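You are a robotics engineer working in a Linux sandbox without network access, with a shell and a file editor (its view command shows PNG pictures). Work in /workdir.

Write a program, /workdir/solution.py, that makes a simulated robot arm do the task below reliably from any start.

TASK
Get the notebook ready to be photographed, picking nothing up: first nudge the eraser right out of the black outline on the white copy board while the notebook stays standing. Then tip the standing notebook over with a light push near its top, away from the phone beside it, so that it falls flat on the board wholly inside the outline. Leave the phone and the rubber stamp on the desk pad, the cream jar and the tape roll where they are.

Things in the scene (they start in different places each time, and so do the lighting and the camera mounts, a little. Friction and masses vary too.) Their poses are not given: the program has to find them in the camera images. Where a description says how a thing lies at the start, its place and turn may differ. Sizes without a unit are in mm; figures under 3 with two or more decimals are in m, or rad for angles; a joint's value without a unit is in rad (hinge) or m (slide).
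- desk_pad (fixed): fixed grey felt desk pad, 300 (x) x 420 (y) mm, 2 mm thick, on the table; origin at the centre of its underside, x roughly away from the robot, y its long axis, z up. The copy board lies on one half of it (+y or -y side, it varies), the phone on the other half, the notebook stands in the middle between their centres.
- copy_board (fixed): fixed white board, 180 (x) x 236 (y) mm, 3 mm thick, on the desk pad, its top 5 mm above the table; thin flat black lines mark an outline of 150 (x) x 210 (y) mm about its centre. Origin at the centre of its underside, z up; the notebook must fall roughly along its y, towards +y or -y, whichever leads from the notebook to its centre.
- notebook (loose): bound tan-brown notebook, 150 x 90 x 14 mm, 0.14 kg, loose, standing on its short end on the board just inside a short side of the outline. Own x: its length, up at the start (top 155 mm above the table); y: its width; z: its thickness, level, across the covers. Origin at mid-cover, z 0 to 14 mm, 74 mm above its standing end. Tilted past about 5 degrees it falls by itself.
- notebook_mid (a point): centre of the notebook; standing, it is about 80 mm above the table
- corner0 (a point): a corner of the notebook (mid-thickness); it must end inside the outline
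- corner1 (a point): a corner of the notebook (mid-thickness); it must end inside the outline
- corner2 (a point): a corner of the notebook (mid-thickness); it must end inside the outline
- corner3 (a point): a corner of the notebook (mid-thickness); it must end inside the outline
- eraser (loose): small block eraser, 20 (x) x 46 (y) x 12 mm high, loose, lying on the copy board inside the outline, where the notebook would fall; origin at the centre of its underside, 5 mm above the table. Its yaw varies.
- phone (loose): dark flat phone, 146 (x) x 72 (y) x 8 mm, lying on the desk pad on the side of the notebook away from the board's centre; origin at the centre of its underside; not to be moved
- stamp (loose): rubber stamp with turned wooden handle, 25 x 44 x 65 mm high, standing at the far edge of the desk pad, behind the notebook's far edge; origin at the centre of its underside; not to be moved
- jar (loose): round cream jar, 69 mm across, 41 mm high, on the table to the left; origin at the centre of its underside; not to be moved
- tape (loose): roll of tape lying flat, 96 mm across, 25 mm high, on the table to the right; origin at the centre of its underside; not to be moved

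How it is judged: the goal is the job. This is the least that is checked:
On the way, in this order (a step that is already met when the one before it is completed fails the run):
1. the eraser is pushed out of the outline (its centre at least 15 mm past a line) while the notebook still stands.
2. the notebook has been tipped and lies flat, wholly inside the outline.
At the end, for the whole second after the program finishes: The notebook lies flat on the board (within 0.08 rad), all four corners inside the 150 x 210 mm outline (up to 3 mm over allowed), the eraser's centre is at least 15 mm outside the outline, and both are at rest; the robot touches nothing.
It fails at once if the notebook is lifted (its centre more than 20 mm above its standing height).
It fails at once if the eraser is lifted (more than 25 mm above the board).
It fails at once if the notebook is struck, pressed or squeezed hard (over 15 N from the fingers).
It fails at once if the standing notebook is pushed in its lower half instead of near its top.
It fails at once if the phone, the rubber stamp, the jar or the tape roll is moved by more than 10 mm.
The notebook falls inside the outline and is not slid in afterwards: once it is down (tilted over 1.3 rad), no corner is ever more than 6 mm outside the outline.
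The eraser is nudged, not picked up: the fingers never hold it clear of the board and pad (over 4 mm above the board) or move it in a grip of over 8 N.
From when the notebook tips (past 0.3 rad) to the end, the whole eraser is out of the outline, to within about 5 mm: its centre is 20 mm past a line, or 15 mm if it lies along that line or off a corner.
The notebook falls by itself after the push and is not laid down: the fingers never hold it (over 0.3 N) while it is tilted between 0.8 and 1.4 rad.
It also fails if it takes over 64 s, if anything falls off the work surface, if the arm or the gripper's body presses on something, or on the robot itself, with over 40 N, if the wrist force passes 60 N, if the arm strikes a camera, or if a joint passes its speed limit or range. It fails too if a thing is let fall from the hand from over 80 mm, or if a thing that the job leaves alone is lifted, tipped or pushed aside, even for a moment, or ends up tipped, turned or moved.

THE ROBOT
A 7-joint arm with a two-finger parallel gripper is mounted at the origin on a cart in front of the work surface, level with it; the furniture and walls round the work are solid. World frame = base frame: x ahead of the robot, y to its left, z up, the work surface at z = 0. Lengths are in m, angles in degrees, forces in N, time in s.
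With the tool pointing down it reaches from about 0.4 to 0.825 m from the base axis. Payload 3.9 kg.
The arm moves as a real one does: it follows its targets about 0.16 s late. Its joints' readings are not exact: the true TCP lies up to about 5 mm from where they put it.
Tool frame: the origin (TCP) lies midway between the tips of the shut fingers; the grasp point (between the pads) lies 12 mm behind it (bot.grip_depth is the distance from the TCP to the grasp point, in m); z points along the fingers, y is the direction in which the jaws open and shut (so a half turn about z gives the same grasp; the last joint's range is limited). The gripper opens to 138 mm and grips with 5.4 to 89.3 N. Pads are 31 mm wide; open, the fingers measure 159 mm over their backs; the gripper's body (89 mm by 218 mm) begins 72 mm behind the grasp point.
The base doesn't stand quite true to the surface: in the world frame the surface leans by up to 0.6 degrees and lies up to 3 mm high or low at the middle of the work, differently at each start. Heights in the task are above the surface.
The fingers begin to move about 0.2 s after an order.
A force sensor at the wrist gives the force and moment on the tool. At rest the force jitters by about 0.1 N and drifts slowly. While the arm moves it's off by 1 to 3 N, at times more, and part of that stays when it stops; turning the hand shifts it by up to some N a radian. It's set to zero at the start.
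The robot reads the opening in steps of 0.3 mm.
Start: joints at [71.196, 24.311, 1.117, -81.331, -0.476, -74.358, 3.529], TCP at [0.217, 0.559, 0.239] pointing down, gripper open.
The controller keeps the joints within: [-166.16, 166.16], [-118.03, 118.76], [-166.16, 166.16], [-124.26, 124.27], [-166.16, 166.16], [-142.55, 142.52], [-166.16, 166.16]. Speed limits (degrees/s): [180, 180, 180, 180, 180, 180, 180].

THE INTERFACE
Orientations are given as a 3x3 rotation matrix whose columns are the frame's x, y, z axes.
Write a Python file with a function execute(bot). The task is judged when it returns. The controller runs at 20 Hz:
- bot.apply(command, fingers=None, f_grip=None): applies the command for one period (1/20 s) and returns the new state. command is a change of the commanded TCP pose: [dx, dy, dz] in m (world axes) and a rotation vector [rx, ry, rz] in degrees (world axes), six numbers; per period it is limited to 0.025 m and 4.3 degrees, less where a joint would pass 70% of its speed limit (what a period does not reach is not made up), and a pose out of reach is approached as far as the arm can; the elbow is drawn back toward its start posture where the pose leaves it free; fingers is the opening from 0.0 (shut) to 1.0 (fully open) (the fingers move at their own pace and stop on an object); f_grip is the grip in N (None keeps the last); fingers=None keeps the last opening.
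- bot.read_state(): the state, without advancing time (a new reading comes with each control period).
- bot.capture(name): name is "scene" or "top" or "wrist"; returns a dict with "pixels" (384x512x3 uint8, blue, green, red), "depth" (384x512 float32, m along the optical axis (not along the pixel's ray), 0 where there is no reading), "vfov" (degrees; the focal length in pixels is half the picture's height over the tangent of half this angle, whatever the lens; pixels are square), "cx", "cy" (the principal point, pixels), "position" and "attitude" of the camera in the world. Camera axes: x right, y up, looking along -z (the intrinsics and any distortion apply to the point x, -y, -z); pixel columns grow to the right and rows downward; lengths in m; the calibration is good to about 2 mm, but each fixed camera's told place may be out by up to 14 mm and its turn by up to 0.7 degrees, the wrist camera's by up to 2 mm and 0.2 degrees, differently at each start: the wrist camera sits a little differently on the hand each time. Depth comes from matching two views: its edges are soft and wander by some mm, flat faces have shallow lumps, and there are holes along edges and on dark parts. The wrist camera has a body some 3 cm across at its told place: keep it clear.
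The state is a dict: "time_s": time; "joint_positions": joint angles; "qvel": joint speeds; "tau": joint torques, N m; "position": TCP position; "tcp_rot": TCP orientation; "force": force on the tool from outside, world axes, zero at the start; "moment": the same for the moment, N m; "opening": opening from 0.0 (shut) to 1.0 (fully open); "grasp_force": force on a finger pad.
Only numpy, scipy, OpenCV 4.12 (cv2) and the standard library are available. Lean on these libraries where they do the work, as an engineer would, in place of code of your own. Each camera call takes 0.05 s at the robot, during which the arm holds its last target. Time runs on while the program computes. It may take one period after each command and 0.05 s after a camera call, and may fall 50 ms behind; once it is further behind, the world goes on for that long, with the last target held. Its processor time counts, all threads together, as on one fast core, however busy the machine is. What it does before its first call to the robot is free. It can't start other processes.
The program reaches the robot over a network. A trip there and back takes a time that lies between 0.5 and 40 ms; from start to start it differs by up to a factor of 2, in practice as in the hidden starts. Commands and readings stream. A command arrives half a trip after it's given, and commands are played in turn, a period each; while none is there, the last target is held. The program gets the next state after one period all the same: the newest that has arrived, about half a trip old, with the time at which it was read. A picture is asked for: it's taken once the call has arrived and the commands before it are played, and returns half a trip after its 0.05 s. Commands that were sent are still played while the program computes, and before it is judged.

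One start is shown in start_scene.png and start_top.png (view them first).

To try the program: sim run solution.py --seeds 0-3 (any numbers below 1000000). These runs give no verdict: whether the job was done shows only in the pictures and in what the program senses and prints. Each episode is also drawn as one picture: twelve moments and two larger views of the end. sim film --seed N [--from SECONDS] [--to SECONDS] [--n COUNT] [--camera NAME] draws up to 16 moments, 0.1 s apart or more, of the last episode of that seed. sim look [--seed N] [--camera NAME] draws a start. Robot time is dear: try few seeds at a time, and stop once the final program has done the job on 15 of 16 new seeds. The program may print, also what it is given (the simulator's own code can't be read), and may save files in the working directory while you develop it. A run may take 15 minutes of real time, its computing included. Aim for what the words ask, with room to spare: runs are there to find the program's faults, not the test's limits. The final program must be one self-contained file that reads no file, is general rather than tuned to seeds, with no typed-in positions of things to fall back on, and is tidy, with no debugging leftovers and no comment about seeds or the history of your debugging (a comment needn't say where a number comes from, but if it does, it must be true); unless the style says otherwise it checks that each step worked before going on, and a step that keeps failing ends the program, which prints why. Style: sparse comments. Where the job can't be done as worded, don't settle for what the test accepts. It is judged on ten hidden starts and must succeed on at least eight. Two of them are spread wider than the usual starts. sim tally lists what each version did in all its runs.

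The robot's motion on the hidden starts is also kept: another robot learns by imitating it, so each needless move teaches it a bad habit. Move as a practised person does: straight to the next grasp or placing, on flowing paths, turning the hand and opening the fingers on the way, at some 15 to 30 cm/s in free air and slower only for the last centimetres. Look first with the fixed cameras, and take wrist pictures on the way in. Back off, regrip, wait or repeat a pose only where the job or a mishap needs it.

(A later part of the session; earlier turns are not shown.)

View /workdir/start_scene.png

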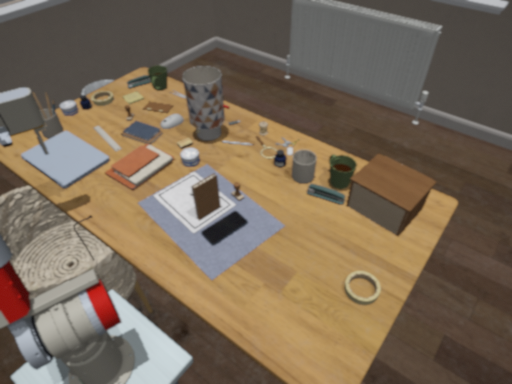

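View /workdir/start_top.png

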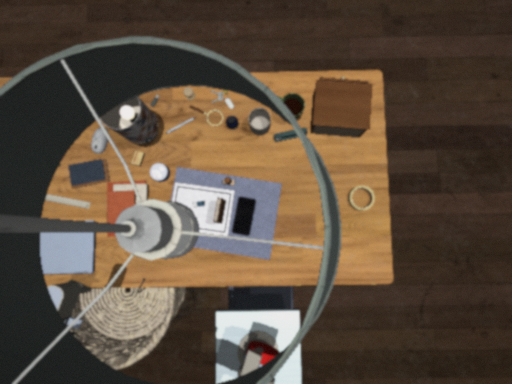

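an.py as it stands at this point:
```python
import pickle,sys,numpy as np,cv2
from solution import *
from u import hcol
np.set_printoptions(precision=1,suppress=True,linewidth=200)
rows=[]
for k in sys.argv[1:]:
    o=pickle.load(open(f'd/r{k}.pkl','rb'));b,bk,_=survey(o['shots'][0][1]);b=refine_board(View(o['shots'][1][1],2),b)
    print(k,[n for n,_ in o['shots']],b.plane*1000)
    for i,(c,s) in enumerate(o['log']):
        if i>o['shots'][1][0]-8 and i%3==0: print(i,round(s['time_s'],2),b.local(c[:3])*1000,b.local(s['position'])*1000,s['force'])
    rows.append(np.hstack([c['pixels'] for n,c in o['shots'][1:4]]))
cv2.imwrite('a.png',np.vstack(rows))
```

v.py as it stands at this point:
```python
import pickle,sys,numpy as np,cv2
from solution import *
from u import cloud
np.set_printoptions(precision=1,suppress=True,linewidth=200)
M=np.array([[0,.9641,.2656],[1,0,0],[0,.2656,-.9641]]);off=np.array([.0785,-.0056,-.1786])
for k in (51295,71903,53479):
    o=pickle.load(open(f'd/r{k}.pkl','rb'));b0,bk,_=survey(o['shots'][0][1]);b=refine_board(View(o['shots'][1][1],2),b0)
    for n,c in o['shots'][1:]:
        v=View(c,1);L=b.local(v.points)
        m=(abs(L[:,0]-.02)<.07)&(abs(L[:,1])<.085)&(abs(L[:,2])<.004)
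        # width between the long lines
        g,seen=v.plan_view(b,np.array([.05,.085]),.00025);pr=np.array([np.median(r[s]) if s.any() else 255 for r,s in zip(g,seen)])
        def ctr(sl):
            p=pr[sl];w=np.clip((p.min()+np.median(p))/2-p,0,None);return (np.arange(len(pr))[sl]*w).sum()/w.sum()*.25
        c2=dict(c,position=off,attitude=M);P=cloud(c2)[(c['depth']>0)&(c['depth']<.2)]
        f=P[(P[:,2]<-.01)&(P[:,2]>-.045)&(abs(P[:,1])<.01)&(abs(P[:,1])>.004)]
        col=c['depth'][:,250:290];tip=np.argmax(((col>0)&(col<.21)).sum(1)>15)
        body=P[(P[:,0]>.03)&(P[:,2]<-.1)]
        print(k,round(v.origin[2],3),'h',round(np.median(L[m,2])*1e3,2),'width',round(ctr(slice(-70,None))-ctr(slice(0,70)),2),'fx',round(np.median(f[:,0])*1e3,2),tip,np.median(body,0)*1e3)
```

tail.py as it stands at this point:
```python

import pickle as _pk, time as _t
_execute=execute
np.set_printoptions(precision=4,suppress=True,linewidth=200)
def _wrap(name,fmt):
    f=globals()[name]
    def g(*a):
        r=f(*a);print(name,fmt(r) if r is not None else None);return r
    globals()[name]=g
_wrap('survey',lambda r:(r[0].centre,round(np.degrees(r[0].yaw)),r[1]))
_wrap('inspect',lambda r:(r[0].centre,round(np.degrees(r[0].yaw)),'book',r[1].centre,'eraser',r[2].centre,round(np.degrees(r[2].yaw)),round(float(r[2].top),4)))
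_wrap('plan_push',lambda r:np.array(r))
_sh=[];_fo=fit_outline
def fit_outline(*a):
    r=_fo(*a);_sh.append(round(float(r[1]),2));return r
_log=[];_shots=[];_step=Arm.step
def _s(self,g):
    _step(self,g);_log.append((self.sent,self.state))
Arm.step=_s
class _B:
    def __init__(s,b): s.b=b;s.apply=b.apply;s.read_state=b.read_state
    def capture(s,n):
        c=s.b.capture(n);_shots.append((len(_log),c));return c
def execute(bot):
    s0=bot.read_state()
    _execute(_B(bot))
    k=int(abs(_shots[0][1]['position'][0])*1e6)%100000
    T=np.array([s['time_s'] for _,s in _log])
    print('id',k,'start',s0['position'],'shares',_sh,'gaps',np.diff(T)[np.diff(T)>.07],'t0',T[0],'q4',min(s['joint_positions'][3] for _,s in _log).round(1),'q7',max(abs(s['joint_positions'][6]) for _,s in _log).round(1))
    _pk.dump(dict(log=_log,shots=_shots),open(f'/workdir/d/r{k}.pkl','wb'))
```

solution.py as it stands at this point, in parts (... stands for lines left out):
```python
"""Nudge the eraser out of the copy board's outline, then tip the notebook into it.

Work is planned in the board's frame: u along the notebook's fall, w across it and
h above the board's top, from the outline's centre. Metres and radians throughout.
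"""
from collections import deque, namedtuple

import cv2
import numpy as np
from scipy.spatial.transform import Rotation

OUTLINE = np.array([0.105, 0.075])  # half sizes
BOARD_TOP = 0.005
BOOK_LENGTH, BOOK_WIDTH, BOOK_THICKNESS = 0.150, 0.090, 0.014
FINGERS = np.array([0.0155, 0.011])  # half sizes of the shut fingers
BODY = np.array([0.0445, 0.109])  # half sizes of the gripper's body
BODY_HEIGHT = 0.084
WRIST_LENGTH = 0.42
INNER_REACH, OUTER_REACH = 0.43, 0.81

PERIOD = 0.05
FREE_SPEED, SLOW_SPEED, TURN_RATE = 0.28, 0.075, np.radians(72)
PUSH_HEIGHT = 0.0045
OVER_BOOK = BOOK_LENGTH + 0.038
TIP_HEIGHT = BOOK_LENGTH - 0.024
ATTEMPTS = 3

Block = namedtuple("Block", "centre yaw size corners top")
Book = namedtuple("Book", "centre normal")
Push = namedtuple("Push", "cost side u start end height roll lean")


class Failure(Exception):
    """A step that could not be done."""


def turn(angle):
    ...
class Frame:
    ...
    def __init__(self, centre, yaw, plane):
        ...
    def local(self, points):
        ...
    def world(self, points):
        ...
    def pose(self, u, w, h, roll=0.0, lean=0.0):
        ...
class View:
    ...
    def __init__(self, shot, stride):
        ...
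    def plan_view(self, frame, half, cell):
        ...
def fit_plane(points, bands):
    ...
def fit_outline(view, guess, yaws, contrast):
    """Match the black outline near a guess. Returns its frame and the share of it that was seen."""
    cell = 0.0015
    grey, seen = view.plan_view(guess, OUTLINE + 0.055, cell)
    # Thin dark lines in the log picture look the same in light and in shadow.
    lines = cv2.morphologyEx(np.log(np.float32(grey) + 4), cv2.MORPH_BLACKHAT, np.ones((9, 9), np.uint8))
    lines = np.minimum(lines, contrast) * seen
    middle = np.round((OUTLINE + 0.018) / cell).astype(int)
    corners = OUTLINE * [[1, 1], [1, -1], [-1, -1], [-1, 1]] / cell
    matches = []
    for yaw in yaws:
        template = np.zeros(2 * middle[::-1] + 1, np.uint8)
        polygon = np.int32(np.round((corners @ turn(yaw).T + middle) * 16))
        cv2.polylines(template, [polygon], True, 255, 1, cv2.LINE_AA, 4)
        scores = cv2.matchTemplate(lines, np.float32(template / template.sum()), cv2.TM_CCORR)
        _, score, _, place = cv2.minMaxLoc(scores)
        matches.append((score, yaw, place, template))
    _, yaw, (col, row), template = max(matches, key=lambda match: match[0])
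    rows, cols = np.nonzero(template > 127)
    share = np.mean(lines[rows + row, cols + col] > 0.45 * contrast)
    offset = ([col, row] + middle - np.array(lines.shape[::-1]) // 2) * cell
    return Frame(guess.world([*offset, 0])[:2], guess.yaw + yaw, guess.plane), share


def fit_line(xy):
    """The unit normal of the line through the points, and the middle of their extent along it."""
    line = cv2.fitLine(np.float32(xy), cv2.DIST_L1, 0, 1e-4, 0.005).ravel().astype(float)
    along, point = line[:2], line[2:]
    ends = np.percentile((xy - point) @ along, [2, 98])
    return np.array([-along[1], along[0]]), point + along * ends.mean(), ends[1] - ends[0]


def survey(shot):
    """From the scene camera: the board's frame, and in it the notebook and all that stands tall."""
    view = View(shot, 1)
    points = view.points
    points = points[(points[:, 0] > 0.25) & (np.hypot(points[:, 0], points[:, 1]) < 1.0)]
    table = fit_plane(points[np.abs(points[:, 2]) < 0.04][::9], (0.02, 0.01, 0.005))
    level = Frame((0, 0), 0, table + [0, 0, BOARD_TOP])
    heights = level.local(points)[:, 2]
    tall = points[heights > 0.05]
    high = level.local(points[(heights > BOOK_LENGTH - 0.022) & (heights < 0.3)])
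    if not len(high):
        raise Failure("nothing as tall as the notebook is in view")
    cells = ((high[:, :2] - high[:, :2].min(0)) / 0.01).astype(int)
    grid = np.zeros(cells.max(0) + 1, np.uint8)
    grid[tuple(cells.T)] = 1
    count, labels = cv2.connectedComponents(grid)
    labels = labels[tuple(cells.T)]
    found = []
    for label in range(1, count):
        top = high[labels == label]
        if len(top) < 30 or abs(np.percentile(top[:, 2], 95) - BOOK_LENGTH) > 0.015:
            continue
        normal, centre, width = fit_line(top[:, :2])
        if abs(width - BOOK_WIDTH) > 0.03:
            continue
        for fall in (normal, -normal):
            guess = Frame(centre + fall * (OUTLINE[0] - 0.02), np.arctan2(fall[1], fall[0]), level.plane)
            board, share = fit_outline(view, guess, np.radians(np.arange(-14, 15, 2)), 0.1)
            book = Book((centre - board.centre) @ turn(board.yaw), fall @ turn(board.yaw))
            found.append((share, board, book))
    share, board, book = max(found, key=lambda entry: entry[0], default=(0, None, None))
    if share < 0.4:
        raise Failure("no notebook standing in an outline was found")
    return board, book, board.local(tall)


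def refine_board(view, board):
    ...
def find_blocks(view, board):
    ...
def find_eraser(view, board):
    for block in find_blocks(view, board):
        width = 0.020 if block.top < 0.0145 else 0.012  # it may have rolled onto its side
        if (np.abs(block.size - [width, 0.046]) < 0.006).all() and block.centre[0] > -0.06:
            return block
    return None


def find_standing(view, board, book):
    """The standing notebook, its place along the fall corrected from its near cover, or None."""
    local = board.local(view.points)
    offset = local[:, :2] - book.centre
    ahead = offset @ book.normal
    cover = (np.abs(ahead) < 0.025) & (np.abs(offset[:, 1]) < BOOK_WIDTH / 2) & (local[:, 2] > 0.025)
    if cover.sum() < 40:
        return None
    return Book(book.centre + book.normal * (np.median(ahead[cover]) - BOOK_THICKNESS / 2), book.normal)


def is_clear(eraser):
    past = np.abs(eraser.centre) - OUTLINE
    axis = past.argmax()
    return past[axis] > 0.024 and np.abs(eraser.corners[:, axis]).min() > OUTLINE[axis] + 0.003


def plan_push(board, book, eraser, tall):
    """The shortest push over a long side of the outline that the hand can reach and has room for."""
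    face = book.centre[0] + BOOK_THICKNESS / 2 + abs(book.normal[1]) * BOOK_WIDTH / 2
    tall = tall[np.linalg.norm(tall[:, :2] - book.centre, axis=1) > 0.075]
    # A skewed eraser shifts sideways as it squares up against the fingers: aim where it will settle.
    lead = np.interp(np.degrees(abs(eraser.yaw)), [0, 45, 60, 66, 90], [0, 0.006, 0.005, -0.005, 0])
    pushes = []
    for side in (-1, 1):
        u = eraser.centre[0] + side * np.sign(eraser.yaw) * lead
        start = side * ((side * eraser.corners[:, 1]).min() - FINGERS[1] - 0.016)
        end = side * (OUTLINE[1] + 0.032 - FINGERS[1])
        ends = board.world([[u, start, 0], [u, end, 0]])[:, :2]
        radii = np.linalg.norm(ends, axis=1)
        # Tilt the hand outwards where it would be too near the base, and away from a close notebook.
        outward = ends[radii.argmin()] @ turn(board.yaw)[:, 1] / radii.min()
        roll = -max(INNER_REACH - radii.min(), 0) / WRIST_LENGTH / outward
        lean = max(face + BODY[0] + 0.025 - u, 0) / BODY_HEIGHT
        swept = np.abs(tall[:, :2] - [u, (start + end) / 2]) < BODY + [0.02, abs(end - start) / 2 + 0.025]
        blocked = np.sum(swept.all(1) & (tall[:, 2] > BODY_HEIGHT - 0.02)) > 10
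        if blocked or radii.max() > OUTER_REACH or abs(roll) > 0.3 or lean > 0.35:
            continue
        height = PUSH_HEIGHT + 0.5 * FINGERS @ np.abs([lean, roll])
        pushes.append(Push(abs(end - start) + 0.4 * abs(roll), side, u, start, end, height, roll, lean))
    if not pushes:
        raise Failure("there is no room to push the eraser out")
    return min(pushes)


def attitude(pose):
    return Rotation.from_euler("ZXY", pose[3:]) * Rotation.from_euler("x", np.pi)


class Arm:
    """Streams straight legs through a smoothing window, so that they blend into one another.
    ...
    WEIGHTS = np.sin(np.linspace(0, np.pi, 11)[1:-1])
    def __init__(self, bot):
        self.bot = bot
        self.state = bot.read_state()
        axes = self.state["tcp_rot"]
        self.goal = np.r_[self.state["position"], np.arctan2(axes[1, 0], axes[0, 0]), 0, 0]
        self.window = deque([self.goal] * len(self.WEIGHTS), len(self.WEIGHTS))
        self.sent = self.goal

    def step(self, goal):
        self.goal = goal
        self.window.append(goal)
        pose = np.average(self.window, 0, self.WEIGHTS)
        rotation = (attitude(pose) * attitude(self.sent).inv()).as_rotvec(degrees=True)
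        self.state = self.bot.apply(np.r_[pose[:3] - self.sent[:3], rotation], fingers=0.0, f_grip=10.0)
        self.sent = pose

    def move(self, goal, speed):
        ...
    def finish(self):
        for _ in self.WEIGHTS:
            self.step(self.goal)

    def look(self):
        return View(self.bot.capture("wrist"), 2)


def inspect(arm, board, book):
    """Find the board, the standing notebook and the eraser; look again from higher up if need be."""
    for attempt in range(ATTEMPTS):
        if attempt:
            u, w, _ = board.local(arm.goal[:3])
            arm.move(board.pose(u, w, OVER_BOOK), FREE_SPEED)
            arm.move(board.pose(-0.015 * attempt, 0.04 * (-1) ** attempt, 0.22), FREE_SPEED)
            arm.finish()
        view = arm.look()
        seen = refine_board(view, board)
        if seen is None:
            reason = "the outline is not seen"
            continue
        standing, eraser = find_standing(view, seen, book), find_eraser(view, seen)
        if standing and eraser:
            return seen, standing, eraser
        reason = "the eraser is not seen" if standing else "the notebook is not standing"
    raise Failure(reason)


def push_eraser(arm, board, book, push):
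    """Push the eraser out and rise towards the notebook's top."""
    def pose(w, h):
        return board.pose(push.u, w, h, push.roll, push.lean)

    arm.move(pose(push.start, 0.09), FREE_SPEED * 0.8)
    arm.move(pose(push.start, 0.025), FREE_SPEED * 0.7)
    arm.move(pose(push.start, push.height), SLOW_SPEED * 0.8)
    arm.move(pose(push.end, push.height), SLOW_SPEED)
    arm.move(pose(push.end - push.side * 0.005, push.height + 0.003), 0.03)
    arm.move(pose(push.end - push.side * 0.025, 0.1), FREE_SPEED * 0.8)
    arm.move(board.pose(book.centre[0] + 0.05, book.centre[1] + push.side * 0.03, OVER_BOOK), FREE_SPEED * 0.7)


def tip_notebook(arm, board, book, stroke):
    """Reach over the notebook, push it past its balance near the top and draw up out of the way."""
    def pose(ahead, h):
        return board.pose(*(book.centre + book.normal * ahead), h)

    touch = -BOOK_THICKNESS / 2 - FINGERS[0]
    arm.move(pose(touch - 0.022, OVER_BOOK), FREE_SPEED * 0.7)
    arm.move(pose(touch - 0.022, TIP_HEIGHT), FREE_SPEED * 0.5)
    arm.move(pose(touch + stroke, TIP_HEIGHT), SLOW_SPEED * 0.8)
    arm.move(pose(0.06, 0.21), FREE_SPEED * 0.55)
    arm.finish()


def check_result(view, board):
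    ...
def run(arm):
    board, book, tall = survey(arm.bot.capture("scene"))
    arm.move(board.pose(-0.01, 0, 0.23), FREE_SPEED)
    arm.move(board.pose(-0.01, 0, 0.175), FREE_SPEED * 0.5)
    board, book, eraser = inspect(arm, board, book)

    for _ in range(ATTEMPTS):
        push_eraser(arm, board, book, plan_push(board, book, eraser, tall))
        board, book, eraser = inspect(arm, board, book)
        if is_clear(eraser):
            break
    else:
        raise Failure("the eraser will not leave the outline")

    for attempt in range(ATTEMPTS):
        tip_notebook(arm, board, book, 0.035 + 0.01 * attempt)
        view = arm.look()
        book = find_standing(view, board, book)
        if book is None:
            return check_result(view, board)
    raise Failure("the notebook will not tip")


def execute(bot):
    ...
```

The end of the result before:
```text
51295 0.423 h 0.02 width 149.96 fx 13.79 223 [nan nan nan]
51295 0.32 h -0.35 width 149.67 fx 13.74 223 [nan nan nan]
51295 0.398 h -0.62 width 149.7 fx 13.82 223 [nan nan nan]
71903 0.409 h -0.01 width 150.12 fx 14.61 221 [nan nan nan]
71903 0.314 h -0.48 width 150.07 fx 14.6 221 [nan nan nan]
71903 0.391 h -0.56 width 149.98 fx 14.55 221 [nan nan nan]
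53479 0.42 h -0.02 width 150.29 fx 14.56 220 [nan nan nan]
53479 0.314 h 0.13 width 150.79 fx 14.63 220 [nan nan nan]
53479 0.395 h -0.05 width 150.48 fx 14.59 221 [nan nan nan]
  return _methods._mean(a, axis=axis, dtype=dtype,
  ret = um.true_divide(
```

```bash
cd /workdir; python3 - <<'E'
s=open('solution.py').read()
a=s.index("def plan_push");b=s.index("def attitude")
s=s[:a]+'''def low_pose(board, book, u, w, h):
    """A pose at the board, tilted outwards if too near the base and away from the notebook if close to it."""
    xy = board.world([u, w, 0])[:2]
    radius = np.linalg.norm(xy)
    outward = xy @ turn(board.yaw)[:, 1] / radius
    roll = -max(INNER_REACH - radius, 0) / WRIST_LENGTH / outward
    cover = book.centre[0] + BOOK_THICKNESS / 2 + abs(book.normal[1]) * BOOK_WIDTH / 2
    lean = max(cover + BODY[0] + 0.025 - u, 0) / BODY_HEIGHT
    return board.pose(u, w, h + 0.5 * FINGERS @ np.abs([lean, roll]), roll, lean)


def count_in_lane(points, start, end, half_width, before, beyond):
    """How many points lie in a lane across the board, from start to end and a little further."""
    along = (points[:, 1] - start[1]) * np.sign(end[1] - start[1])
    length = abs(end[1] - start[1])
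    middle = np.interp(along, [0, length], [start[0], end[0]])
    return np.sum((np.abs(points[:, 0] - middle) < half_width) & (along > -before) & (along < length + beyond))


def plan_push(board, sight, tall):
    """The shortest push over a long side of the outline that the hand can reach and has room for."""
    book, eraser, raised = sight
    raised = raised[np.linalg.norm(raised[:, :2] - eraser.centre, axis=1) > 0.035]
    tall = tall[np.linalg.norm(tall[:, :2] - book.centre, axis=1) > 0.075]
    # A skewed eraser shifts sideways as it squares up against the fingers: aim where it will settle.
    lead = np.interp(np.degrees(abs(eraser.yaw)), [0, 45, 60, 66, 90], [0, 0.006, 0.005, -0.005, 0])
    pushes = []
    for side, slant in product((-1, 1), (0, 0.012, 0.024)):
        u = eraser.centre[0] + side * np.sign(eraser.yaw) * lead
        start = np.array([u, side * ((side * eraser.corners[:, 1]).min() - FINGERS[1] - 0.017)])
        end = np.array([u + slant, side * (OUTLINE[1] + 0.033 - FINGERS[1])])
        # The eraser steps down from the board to the pad, so the push ends a little lower.
        poses = np.array([low_pose(board, book, *start, 0.007), low_pose(board, book, *end, 0.005)])
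        tilt = np.abs(poses[:, 4:]).max()
        reachable = tilt < 0.35 and np.linalg.norm(poses[:, :2], axis=1).max() < OUTER_REACH
        in_the_way = max(count_in_lane(raised, start, end, 0.04, 0.02, 0.055),
                         count_in_lane(tall, start, end, BODY[0] + 0.02, BODY[1] + 0.025, BODY[1] + 0.025))
        if reachable and in_the_way < 10:
            pushes.append((abs(end[1] - start[1]) + 2 * slant + 0.4 * tilt, Push(side, *poses)))
    if not pushes:
        raise Failure("there is no room to push the eraser out")
    return min(pushes, key=lambda entry: entry[0])[1]


'''+s[b:]
a=s.index("def inspect");b=s.index("def tip_notebook")
s=s[:a]+'''def inspect(arm, board, book, refine=False):
    """Find the standing notebook and the eraser by wrist; look again from higher up if need be."""
    for attempt in range(ATTEMPTS):
        if attempt:
            u, w, _ = board.local(arm.goal[:3])
            arm.move(board.pose(u, w, OVER_BOOK), FREE_SPEED)
            arm.move(board.pose(-0.015 * attempt, 0.04 * (-1) ** attempt, 0.23), FREE_SPEED)
            arm.finish()
        view = arm.look()
        frame = refine_board(view, board) if refine else board
        if frame is None:
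            reason = "the outline is not seen"
            continue
        points = frame.local(view.points)
        standing, eraser = find_standing(points, book), find_eraser(view, frame)
        if standing and eraser:
            return frame, Sight(standing, eraser, points[points[:, 2] > 0.005])
        reason = "the eraser is not seen" if standing else "the notebook is not standing"
    raise Failure(reason)


def push_eraser(arm, board, book, push):
    """Push the eraser out and rise towards the notebook's top."""
    up = np.array([0, 0, 1, 0, 0, 0])
    back = np.r_[turn(board.yaw) @ [0, -push.side], 0, 0, 0, 0]
    arm.move(push.start + 0.09 * up, 0.22)
    arm.move(push.start + 0.02 * up, 0.18)
    arm.move(push.start, 0.05)
    arm.move(push.end, 0.075)
    arm.move(push.end + 0.005 * back + 0.003 * up, 0.03)
    arm.move(push.end + 0.025 * back + 0.095 * up, 0.22)
    arm.move(board.pose(book.centre[0] + 0.05, book.centre[1] + push.side * 0.03, OVER_BOOK), 0.2)


'''+s[b:]
s=s.replace("OVER_BOOK), FREE_SPEED * 0.7)","OVER_BOOK), 0.2)").replace("TIP_HEIGHT), FREE_SPEED * 0.5)","TIP_HEIGHT), 0.14)").replace("SLOW_SPEED * 0.8","0.06").replace("FREE_SPEED * 0.55","0.16").replace("FREE_SPEED * 0.5","0.14")
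s=s.replace("FREE_SPEED, SLOW_SPEED, TURN_RATE = 0.28, 0.075, np.radians(72)\nPUSH_HEIGHT = 0.0045\n","FREE_SPEED, TURN_RATE = 0.28, np.radians(72)\n")
s=s.replace('Push = namedtuple("Push", "cost side u start end height roll lean")','Sight = namedtuple("Sight", "book eraser raised")\nPush = namedtuple("Push", "side start end")')
s=s.replace("namedtuple\n\nimport cv2","namedtuple\nfrom itertools import product\n\nimport cv2")
s=s.replace("def find_standing(view, board, book):","def find_standing(points, book):").replace("""    local = board.local(view.points)
    offset = local[:, :2]""","    offset = points[:, :2]").replace("& (local[:, 2] > 0.025)\n    if cover","& (points[:, 2] > 0.025)\n    if cover")
s=s.replace("find_standing(view, board, book)","find_standing(board.local(view.points), book)")
s=s.replace("""    board, book, eraser = inspect(arm, board, book)

    for _ in range(ATTEMPTS):
        push_eraser(arm, board, book, plan_push(board, book, eraser, tall))
        board, book, eraser = inspect(arm, board, book)
        if is_clear(eraser):""","""    board, sight = inspect(arm, board, book, refine=True)

    for _ in range(ATTEMPTS):
        push_eraser(arm, board, sight.book, plan_push(board, sight, tall))
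        _, sight = inspect(arm, board, sight.book)
        if is_clear(sight.eraser):""").replace("""outline")

    for attempt in range(ATTEMPTS):
        tip""","""outline")

    book = sight.book
    for attempt in range(ATTEMPTS):
        tip""")
s=s.replace("tall = points[heights > 0.05]","tall = points[heights > BODY_HEIGHT - 0.014]")
s=s.replace("""        self.state = bot.read_state()
        axes = self.state["tcp_rot"]
        self.goal = np.r_[self.state["position"], np.arctan2(axes[1, 0], axes[0, 0]), 0, 0]
""","""        state = bot.read_state()
        # Commands add up from the commanded start, which the arm at rest misses by some millimetres.
        at_home = np.linalg.norm(state["position"] - HOME) < 0.015
        yaw = np.arctan2(state["tcp_rot"][1, 0], state["tcp_rot"][0, 0])
        self.goal = np.r_[HOME if at_home else state["position"], yaw, 0, 0]
""").replace("self.state = self.bot.apply","self.bot.apply").replace("WRIST_LENGTH = 0.42\n","WRIST_LENGTH = 0.42\nHOME = np.array([0.217, 0.559, 0.239])  # the robot's stated start\n")
open('solution.py','w').write(s)
t=open('tail.py').read()
t=t.replace("def g(*a):\n        r=f(*a)","def g(*a,**k):\n        r=f(*a,**k)").replace("r[1].centre,'eraser',r[2].centre,round(np.degrees(r[2].yaw)),round(float(r[2].top),4)","r[1].book.centre,'eraser',r[1].eraser.centre,round(np.degrees(r[1].eraser.yaw)),round(float(r[1].eraser.top),4)").replace("lambda r:np.array(r))","lambda r:(r.side,r.start,r.end))").replace("self.state","self.bot.read_state()")
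open('tail.py','w').write(t)
E
cat solution.py tail.py > dev.py; sim run dev.py --seeds 1,9,11,16
```

```text
seed 1: ran (11.98 s, 0.3 s of it while the program computed)
  peaks (forces smoothed over 0.04 s; joint_speed as a share of its limit): {'wrist_N': 3.7, 'joint_speed': 0.18}
  printed:
    survey (array([ 0.6024, -0.0142]), -70, Book(centre=array([-0.0773,  0.0057]), normal=array([ 0.9994, -0.0349])))
    inspect (array([ 0.5958, -0.0182]), -70, 'book', array([-0.083 ,  0.0059]), 'eraser', array([ 0.0053, -0.0095]), 32, 0.0116)
    plan_push (-1, array([ 0.6323, -0.0059,  0.0089, -1.2215,  0.    ,  0.    ]), array([ 0.505 , -0.0523,  0.0085, -1.2215,  0.    ,  0.    ]))
    inspect (array([ 0.5958, -0.0182]), -70, 'book', array([-0.0828,  0.0059]), 'eraser', array([ 0.001 , -0.1105]), -1, 0.0083)
    Done: the notebook lies flat, 24 mm inside the outline.
    id 24033 start [0.2107 0.5629 0.2323] shares [0.23, 0.81, 0.84] gaps [0.1084 0.1083] t0 0.4083 q4 -108.6 q7 82.9
seed 9: ran (11.47 s, 0.17 s of it while the program computed)
  peaks (forces smoothed over 0.04 s; joint_speed as a share of its limit): {'wrist_N': 2.45, 'joint_speed': 0.31}
  printed:
    survey (array([ 0.4629, -0.0105]), 106, Book(centre=array([-0.0861, -0.006 ]), normal=array([ 0.9945, -0.1045])))
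    inspect (array([ 0.4715, -0.019 ]), 105, 'book', array([-0.08  , -0.0067]), 'eraser', array([-0.0045, -0.0185]), 0, 0.0117)
    plan_push (-1, array([ 0.4547, -0.028 ,  0.0103,  1.8274, -0.    ,  0.0679]), array([ 0.5665,  0.0013,  0.0066,  1.8274, -0.    ,  0.0679]))
    inspect (array([ 0.4715, -0.019 ]), 105, 'book', array([-0.081 , -0.0066]), 'eraser', array([-0.0044, -0.1128]), -1, 0.009)
    Done: the notebook lies flat, 14 mm inside the outline.
    id 53479 start [0.2092 0.5632 0.2321] shares [0.9, 0.24, 0.82] gaps [0.1083 0.1167] t0 0.275 q4 -117.2 q7 119.1
seed 11: ran (11.39 s, 0.13 s of it while the program computed)
  peaks (forces smoothed over 0.04 s; joint_speed as a share of its limit): {'wrist_N': 3.33, 'joint_speed': 0.17}
  printed:
    survey (array([0.5479, 0.1737]), 66, Book(centre=array([-0.0944, -0.0009]), normal=array([0.9945, 0.1045])))
    inspect (array([0.5615, 0.1709]), 66, 'book', array([-0.0893, -0.0003]), 'eraser', array([ 0.0065, -0.0006]), 51, 0.0114)
    plan_push (-1, array([ 0.5152,  0.1928,  0.0045,  1.1465, -0.    ,  0.    ]), array([ 0.6502,  0.1318,  0.003 ,  1.1465, -0.    ,  0.    ]))
    inspect (array([0.5615, 0.1709]), 66, 'book', array([-0.0875, -0.0001]), 'eraser', array([-0.0013, -0.1187]), 1, 0.0082)
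    Done: the notebook lies flat, 17 mm inside the outline.
    id 69330 start [0.2148 0.5606 0.232 ] shares [0.55, 0.22, 0.84] gaps [0.1166 0.1167] t0 0.2417 q4 -103.1 q7 57.8
seed 16: ran (11.79 s, 0.23 s of it while the program computed)
  peaks (forces smoothed over 0.04 s; joint_speed as a share of its limit): {'wrist_N': 3.96, 'joint_speed': 0.23}
  printed:
    survey (array([0.6558, 0.025 ]), -95, Book(centre=array([-0.0832,  0.0089]), normal=array([ 0.9994, -0.0349])))
    inspect (array([0.6475, 0.0151]), -96, 'book', array([-0.0911,  0.0092]), 'eraser', array([ 0.0027, -0.0308]), 48, 0.0117)
    plan_push (-1, array([ 0.6686,  0.0161,  0.0104, -1.672 ,  0.    ,  0.    ]), array([ 0.5489,  0.0041,  0.0094, -1.672 ,  0.    ,  0.    ]))
    inspect (array([0.6475, 0.0151]), -96, 'book', array([-0.0893,  0.0091]), 'eraser', array([ 0.0086, -0.1137]), -2, 0.0086)
    Done: the notebook lies flat, 23 mm inside the outline.
    id 51057 start [0.2117 0.5622 0.238 ] shares [0.22, 0.82, 0.81] gaps [0.1167 0.1167] t0 0.3333 q4 -102.0 q7 110.9
seed 1 drawn, picture: /workdir/pics/film_15_1.png
seed 9 drawn, picture: /workdir/pics/film_15_9.png
seed 11 drawn, picture: /workdir/pics/film_15_11.png
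seed 16 drawn, picture: /workdir/pics/film_15_16.png
4 run
```

```bash
cd /workdir; python3 an.py 69330 51057 | awk '$1>72 && $1<135 || $1>1000'; cat > m.py <<'E'
import pickle,sys,numpy as np
from solution import *
for k in sys.argv[1:]:
    o=pickle.load(open(f'd/r{k}.pkl','rb'));b,bk,_=survey(o['shots'][0][1]);v=View(o['shots'][1][1],2);b=refine_board(v,b);bk=find_standing(b.local(v.points),bk)
    P=np.array([b.local(s['position']) for c,s in o['log']]);F=np.array([s['force'] for c,s in o['log']]);n=o['shots'][2][0]
    def clr(lo,hi,sl):
        m=9
        for (c,s) in o['log'][sl]:
            G=np.stack(np.meshgrid(*[np.linspace(l,h,9) for l,h in zip(lo,hi)]),-1).reshape(-1,3)@s['tcp_rot'].T+s['position']
            L=b.local(G);d=L[:,:2]-bk.centre
            q=np.c_[abs(d@bk.normal)-.007,abs(d[:,1])-.045,L[:,2]-.15].clip(0);m=min(m,np.linalg.norm(q,axis=1).min())
        return round(m*1000)
    j=n+np.argmin(P[n:,0]);low=P[:,2]<.015
    print(k,'minh %.1f'%(P[:,2].min()*1e3),'Fz',np.ptp(F[low,2]).round(1),'body clr',clr([-.0445,-.109,-.17],[.0445,.109,-.084],slice(0,n)),'finger clr',clr([-.0155,-.011,-.084],[.0155,.011,0],slice(0,j+1)),'h at touch',round(P[j+np.argmax(P[j:,0]>bk.centre[0]-.0225),2]*1e3))
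E
python3 m.py 24033 53479 69330 51057; sim film --seed 11 --from 3.6 --to 10.2 --n 16 --camera wrist
```

```text
69330 [0, 45, 133, 194] [-0.  -8.  -0.9]
75 4.06 [ 0.9 39.9  7. ] [ 1.5 49.   9.3] [-0.2  0.  -0.4]
78 4.21 [ 0.9 28.9  6.7] [-2.4 45.2  4.8] [-1.6 -0.6 -1.8]
81 4.36 [ 0.9 17.8  6.6] [ 0.8 30.8  5.5] [ 0.7  0.  -0.7]
84 4.51 [0.9 6.7 6.4] [ 0.9 19.   5.7] [-0.7  0.2 -0.2]
87 4.66 [ 0.9 -4.4  6.2] [0.9 7.6 5.7] [-0.5 -0.  -0.2]
90 4.81 [  0.9 -15.5   6.1] [ 0.9 -3.5  5.7] [-0.5  0.4 -0.3]
93 4.96 [  0.9 -26.6   6. ] [  1.1 -14.5   5.6] [-0.1 -0.3 -0.4]
96 5.11 [  0.9 -37.7   5.8] [  1.2 -25.4   5.4] [-1.   0.2  0.2]
99 5.26 [  0.9 -48.8   5.7] [  0.8 -36.    5.3] [-0.5 -0.3  0.3]
102 5.41 [  0.9 -60.    5.5] [  0.6 -46.8   5.1] [-0.8 -0.3  0. ]
105 5.56 [  0.9 -71.1   5.3] [  1.  -58.4   5. ] [-0.4  0.2 -0. ]
108 5.71 [  0.9 -82.2   5.2] [  1.1 -69.7   4.8] [-0.7 -0.5 -0.6]
111 5.86 [  0.9 -91.    5.4] [  1.  -80.8   4.6] [-0.1 -0.5 -0. ]
114 6.01 [  0.9 -93.4   8.5] [ -0.4 -90.7   4.9] [ 0.   0.2 -0.8]
117 6.16 [  0.9 -89.3  22.6] [ -2.9 -96.9   7.2] [ 1.3 -1.8  0.3]
120 6.31 [  0.9 -83.1  48.9] [ -3.  -88.4  16.7] [-0.7 -0.2 -1.8]
123 6.46 [  0.2 -76.1  79.2] [ -0.1 -83.3  44.3] [-0.8 -0.3 -1.9]
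126 6.61 [ -4.4 -67.5 107. ] [  0.8 -77.3  75.3] [ 0.1  0.5 -0.4]
129 6.76 [-13.7 -56.8 132.1] [ -2.4 -68.8 104.6] [-0.1  0.7 -0.6]
132 6.91 [-24.7 -45.5 156. ] [ -6.7 -61.4 133.2] [ 1.4 -0.6  0.5]
51057 [0, 57, 139, 200] [-7.7 -6.1  8.7]
75 4.15 [-3.1 20.9 38.6] [-3.1 20.6 67.1] [-0.8  2.8 -0.3]
78 4.3 [-3.1 20.9 23.2] [-5.  20.6 43.3] [-1.   3.7 -0.1]
81 4.45 [-3.1 20.8 14.6] [-4.2 20.6 26.2] [-0.8  3.5 -0.2]
84 4.6 [-2.5 17.8  9.2] [-2.8 20.6 16.1] [-0.4  2.6 -0.3]
87 4.75 [-0.9 10.1  6.9] [-2.6 17.8  9.3] [-1.   4.2  0.5]
90 4.9 [ 1.2 -0.5  6.6] [-0.9 10.1  1.4] [-0.5  3.5 -1.6]
93 5.05 [  3.4 -11.2   6.5] [1.  0.2 2.8] [-0.5  3.3 -0.5]
96 5.2 [  5.6 -21.9   6.3] [  2.9 -10.    4.8] [-0.8  3.8  0.3]
99 5.35 [  7.8 -32.7   6.1] [  4.9 -20.6   5.6] [-0.8  3.9  0. ]
102 5.5 [ 10.  -43.4   5.9] [  7.1 -31.3   5.8] [-0.5  3.4 -0.4]
105 5.65 [ 12.1 -54.1   5.7] [  9.2 -41.9   5.7] [-0.9  3.7  0. ]
108 5.8 [ 14.3 -64.8   5.5] [ 11.4 -52.5   5.6] [-0.2  3.7  0.4]
111 5.95 [ 16.5 -75.6   5.4] [ 13.5 -63.    5.5] [-0.3  4.2  0.6]
114 6.1 [ 18.7 -86.    5.2] [ 15.8 -74.3   5.1] [-0.3  3.8  0.1]
117 6.25 [ 20.2 -92.7   5.7] [ 17.9 -84.9   4.8] [-0.9  3.3  0.1]
120 6.4 [ 20.8 -92.6  11.7] [ 19.6 -92.7   5.6] [-1.   3.7 -0.2]
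123 6.55 [ 20.9 -87.4  30.3] [ 20.5 -92.5  10.6] [-0.1  3.6 -0.7]
126 6.7 [ 20.9 -80.9  59.2] [ 21.5 -95.   25.7] [-2.3  3.8 -1.1]
129 6.85 [ 18.5 -73.3  88.6] [ 21.  -85.1  52.9] [-0.4  3.4 -0.4]
132 7.0 [  9.5 -63.1 114.3] [ 18.9 -77.8  81.7] [-0.5  3.4 -0.2]
24033 minh 1.7 Fz 3.3 body clr 26 finger clr 22 h at touch 125
53479 minh 5.2 Fz 3.2 body clr 26 finger clr 28 h at touch 123
69330 minh 4.6 Fz 3.2 body clr 31 finger clr 29 h at touch 124
51057 minh 1.4 Fz 2.3 body clr 34 finger clr 31 h at touch 121
picture: /workdir/pics/part_0_11.png
```

View /workdir/pics/part_0_11.png

```bash
cd /workdir; cat > v.py <<'E'
import pickle,sys,numpy as np,cv2
from solution import *
ims=[]
for k in (51057,53479,69330,71903):
    o=pickle.load(open(f'd/r{k}.pkl','rb'));b0,bk,tall=survey(o['shots'][0][1]);v=View(o['shots'][1][1],2);b=refine_board(v,b0)
    im=np.zeros((500,400,3),'u1');cv2.rectangle(im,(95,175),(305,325),(255,255,255))
    L=b.local(v.points)
    for P,c in((L[L[:,2]>.005],(0,255,0)),(tall,(0,0,255))):
        for p in P: cv2.circle(im,(int(200+p[0]*1e3),int(250-p[1]*1e3)),1,c)
    ims.append(im)
cv2.imwrite('a.png',np.hstack(ims))
E
python3 v.py
```

View /workdir/a.png

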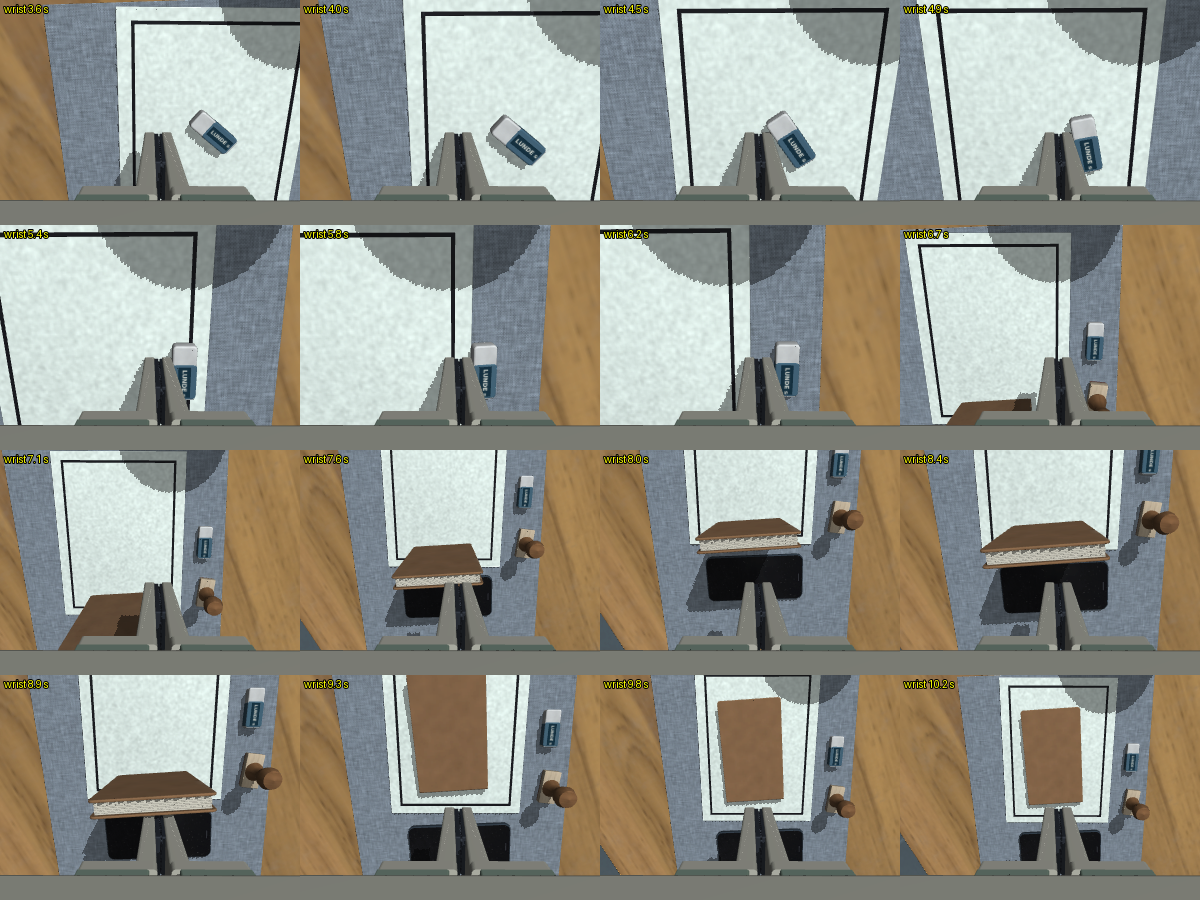

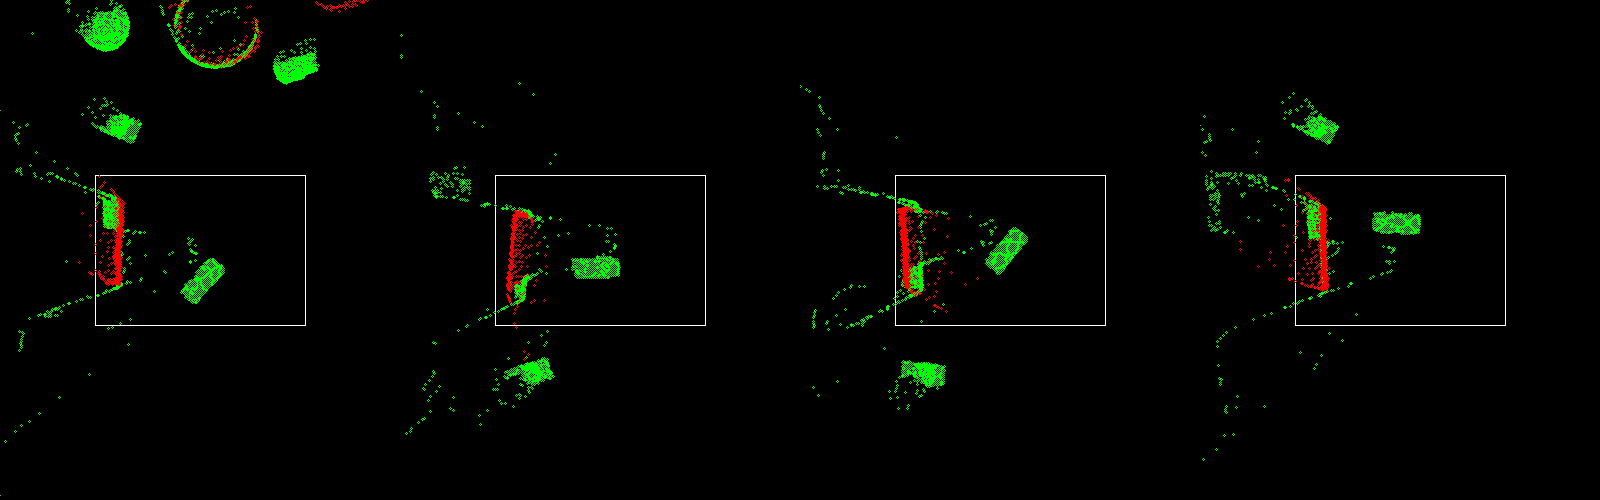

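```bash
cd /workdir; cat > v.py <<'E'
import pickle,sys,numpy as np,cv2
from solution import *
ims=[]
for k in (69330,51057,53479,71903):
    o=pickle.load(open(f'd/r{k}.pkl','rb'));b0,bk,tall=survey(o['shots'][0][1]);v=View(o['shots'][0][1],1)
    grey,seen=v.plan_view(b0,OUTLINE+.05,.0015)
    ims.append(np.vstack([grey*seen,np.uint8(np.clip(cv2.morphologyEx(np.log(np.float32(grey)+4),cv2.MORPH_BLACKHAT,np.ones((9,9),'u1'))*1500,0,255)*seen)]))
    b=refine_board(View(o['shots'][1][1],2),b0)
    for n,c in o['shots'][1:]:
        p=b.local(View(c,2).points);of=p[:,:2]-bk.centre
        print(k,((abs(of@bk.normal)<.025)&(abs(of[:,1])<.045)&(p[:,2]>.025)).sum())
cv2.imwrite('a.png',cv2.resize(np.hstack(ims),None,fx=2,fy=2))
E
python3 v.py
```

View /workdir/a.png

```text
69330 845
69330 1125
69330 11
51057 903
51057 997
51057 12
53479 596
53479 1672
53479 3
71903 944
71903 864
71903 11
```

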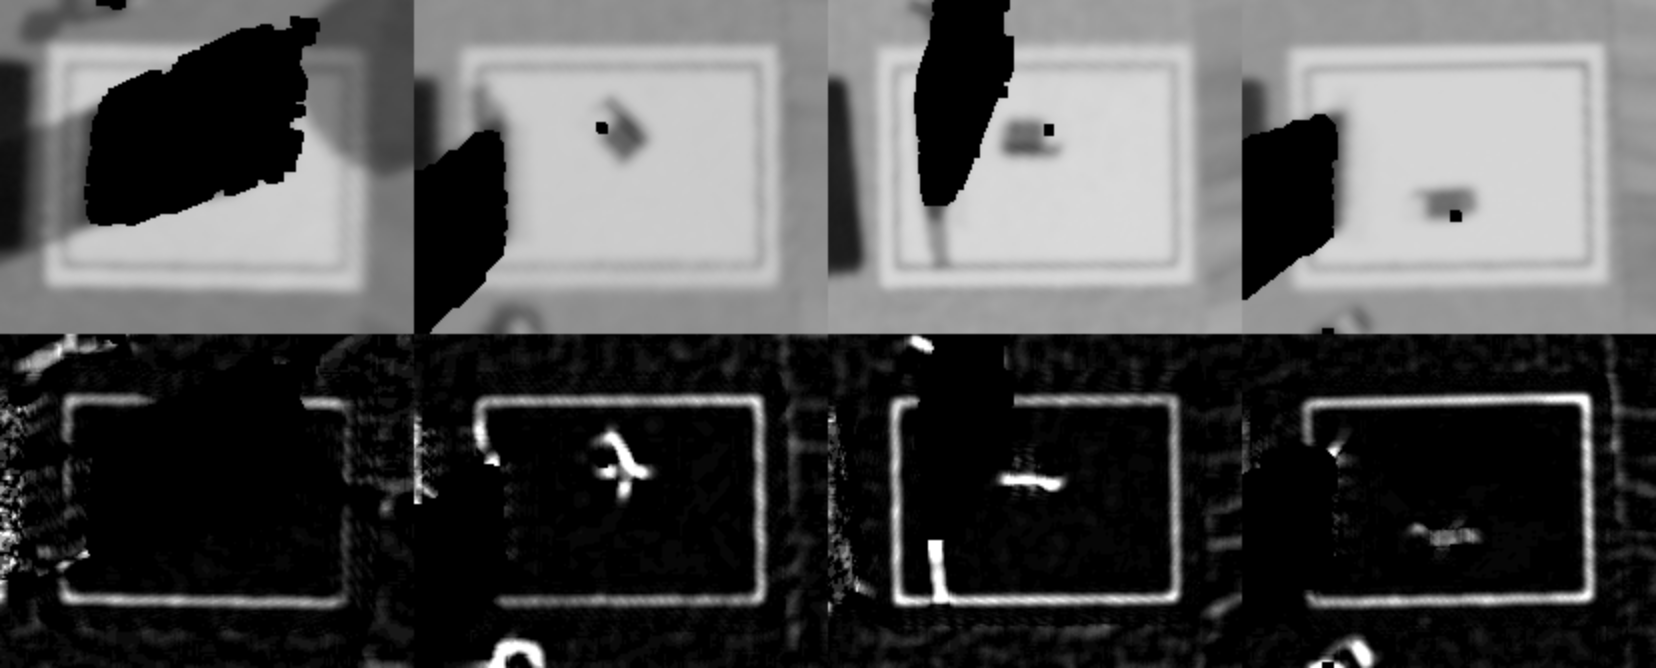

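```bash
cd /workdir; python3 - <<'E'
s=open('solution.py').read()
s=s.replace("np.float32(grey) + 4)","np.float32(grey) + 25)").replace("2)), 0.1)","2)), 0.08)").replace("4)), 0.6)","4)), 0.5)").replace("if share < 0.4:","if share < 0.3:").replace("BOOK_WIDTH) > 0.03","BOOK_WIDTH) > 0.04")
s=s.replace("cover.sum() < 40","cover.sum() < 100")
s=s.replace("""    raised = raised[np.linalg.norm(raised[:, :2] - eraser.centre, axis=1) > 0.035]
    tall = tall[np.linalg.norm(tall[:, :2] - book.centre, axis=1) > 0.075]
""","""    raised = raised[np.linalg.norm(raised[:, :2] - eraser.centre, axis=1) > 0.035]
    raised, tall = (points[np.abs(points[:, 1]) > BOARD_HALF_WIDTH] for points in (raised, tall))
""").replace("BOARD_TOP = 0.005","BOARD_TOP, BOARD_HALF_WIDTH = 0.005, 0.09").replace("in_the_way < 10","in_the_way < 15").replace("*start, 0.007)","*start, 0.008)")
s=s.replace("points[points[:, 2] > 0.005])","points[(points[:, 2] > 0.005) & (points[:, 2] < BODY_HEIGHT)])")
s=s.replace('"""The unit normal of the line through the points, and the middle of their extent along it."""','"""The unit normal of the line through the points, and the middle and length of their extent."""')
open('solution.py','w').write(s)
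E
OMP_NUM_THREADS=1 python3 - <<'E'
import pickle,glob,solution
from solution import *
fo=solution.fit_outline
def f2(*a):
    r=fo(*a);print(round(r[1],2),end=' ');return r
solution.fit_outline=f2
for f in glob.glob('d/r*.pkl'):
    o=pickle.load(open(f,'rb'));b,_,_=survey(o['shots'][0][1]);refine_board(View(o['shots'][1][1],2),b);print()
E
cat solution.py tail.py > dev.py; sim run dev.py --seeds 8,22,26,29 > o.txt; cat o.txt; python3 m.py $(grep -oP '^\s+id \K\d+' o.txt)
```

```text
0.22 0.82 0.81 
0.9 0.24 0.82 
0.27 0.84 0.82 
0.58 0.24 0.84 
0.22 0.81 0.84 
0.24 0.84 0.81 
seed 8: ran (11.48 s, 0.27 s of it while the program computed)
  peaks (forces smoothed over 0.04 s; joint_speed as a share of its limit): {'wrist_N': 3.68, 'joint_speed': 0.26}
  printed:
    survey (array([0.5954, 0.2421]), 103, Book(centre=array([-0.088 ,  0.0016]), normal=array([ 0.9994, -0.0349])))
    inspect (array([0.5809, 0.2449]), 102, 'book', array([-0.0818,  0.0014]), 'eraser', array([ 0.0031, -0.0079]), 44, 0.0114)
    plan_push (-1, array([ 0.5406,  0.2335,  0.0113,  1.7812, -0.    ,  0.    ]), array([ 0.6763,  0.2625,  0.0071,  1.7812, -0.    ,  0.    ]))
    inspect (array([0.5809, 0.2449]), 102, 'book', array([-0.0812,  0.0013]), 'eraser', array([-0.0027, -0.1092]), -1, 0.0083)
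    Done: the notebook lies flat, 24 mm inside the outline.
    id 58386 start [0.2103 0.5618 0.2381] shares [0.7, 0.16, 0.8] gaps [0.1167 0.1166] t0 0.375 q4 -97.4 q7 86.8
seed 22: ran (11.62 s, 0.2 s of it while the program computed)
  peaks (forces smoothed over 0.04 s; joint_speed as a share of its limit): {'wrist_N': 2.73, 'joint_speed': 0.26}
  printed:
    survey (array([ 0.5649, -0.0736]), 98, Book(centre=array([-0.0923,  0.0062]), normal=array([ 0.9994, -0.0349])))
    inspect (array([ 0.5765, -0.0811]), 99, 'book', array([-0.088 ,  0.0061]), 'eraser', array([-0.0019,  0.0357]), 10, 0.0115)
    plan_push (1, array([ 0.5827, -0.0806,  0.0078,  1.7246, -0.    ,  0.    ]), array([ 0.4808, -0.0964,  0.0057,  1.7246, -0.    ,  0.    ]))
    inspect (array([ 0.5765, -0.0811]), 99, 'book', array([-0.0881,  0.0061]), 'eraser', array([-0.0001,  0.1124]), -3, 0.0089)
    Done: the notebook lies flat, 24 mm inside the outline.
    id 71249 start [0.2107 0.563  0.2323] shares [0.87, 0.23, 0.83] gaps [0.1167 0.1167] t0 0.3083 q4 -111.8 q7 116.2
seed 26: ran (10.89 s, 0.21 s of it while the program computed)
  peaks (forces smoothed over 0.04 s; joint_speed as a share of its limit): {'wrist_N': 2.59, 'joint_speed': 0.29}
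  printed:
    survey (array([0.4613, 0.0871]), 98, Book(centre=array([-0.0937, -0.0081]), normal=array([0.9976, 0.0698])))
    inspect (array([0.4676, 0.0637]), 97, 'book', array([-0.0865, -0.0076]), 'eraser', array([-0.0015, -0.0307]), 1, 0.0114)
    plan_push (-1, array([ 0.4606,  0.0612,  0.009 ,  1.6941, -0.    ,  0.    ]), array([ 0.5641,  0.074 ,  0.0049,  1.6941, -0.    ,  0.    ]))
    inspect (array([0.4676, 0.0637]), 97, 'book', array([-0.0849, -0.0074]), 'eraser', array([-0.0014, -0.1091]), 0, 0.0086)
    Done: the notebook lies flat, 25 mm inside the outline.
    id 63099 start [0.2118 0.5615 0.2321] shares [0.83, 0.22, 0.83] gaps [0.1083 0.1083] t0 0.3167 q4 -115.1 q7 103.1
seed 29: ran (12.44 s, 0.26 s of it while the program computed)
  peaks (forces smoothed over 0.04 s; joint_speed as a share of its limit): {'wrist_N': 4.43, 'joint_speed': 0.2}
  printed:
    survey (array([ 0.5125, -0.2033]), -101, Book(centre=array([-0.0808,  0.0077]), normal=array([0.9994, 0.0349])))
    inspect (array([ 0.4976, -0.1929]), -102, 'book', array([-0.0881,  0.0074]), 'eraser', array([ 0.0102, -0.0088]), 48, 0.0116)
    plan_push (-1, array([ 0.5377, -0.2056,  0.0148, -1.7742,  0.    ,  0.    ]), array([ 0.4017, -0.1776,  0.0118, -1.7742,  0.    ,  0.    ]))
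    inspect (array([ 0.4976, -0.1929]), -102, 'book', array([-0.0866,  0.0075]), 'eraser', array([ 0.0057, -0.1105]), -1, 0.0084)
    Done: the notebook lies flat, 15 mm inside the outline.
    id 24665 start [0.2135 0.5597 0.238 ] shares [0.24, 0.83, 0.78] gaps [0.1083 0.1083] t0 0.3667 q4 -117.6 q7 95.1
seed 8 drawn, picture: /workdir/pics/film_19_8.png
seed 22 drawn, picture: /workdir/pics/film_19_22.png
seed 26 drawn, picture: /workdir/pics/film_19_26.png
seed 29 drawn, picture: /workdir/pics/film_19_29.png
4 run
58386 minh 4.7 Fz 3.5 body clr 24 finger clr 35 h at touch 126
71249 minh 3.0 Fz 2.6 body clr 35 finger clr 24 h at touch 122
63099 minh 4.8 Fz 4.5 body clr 30 finger clr 33 h at touch 123
24665 minh 3.5 Fz 5.3 body clr 37 finger clr 30 h at touch 126
```

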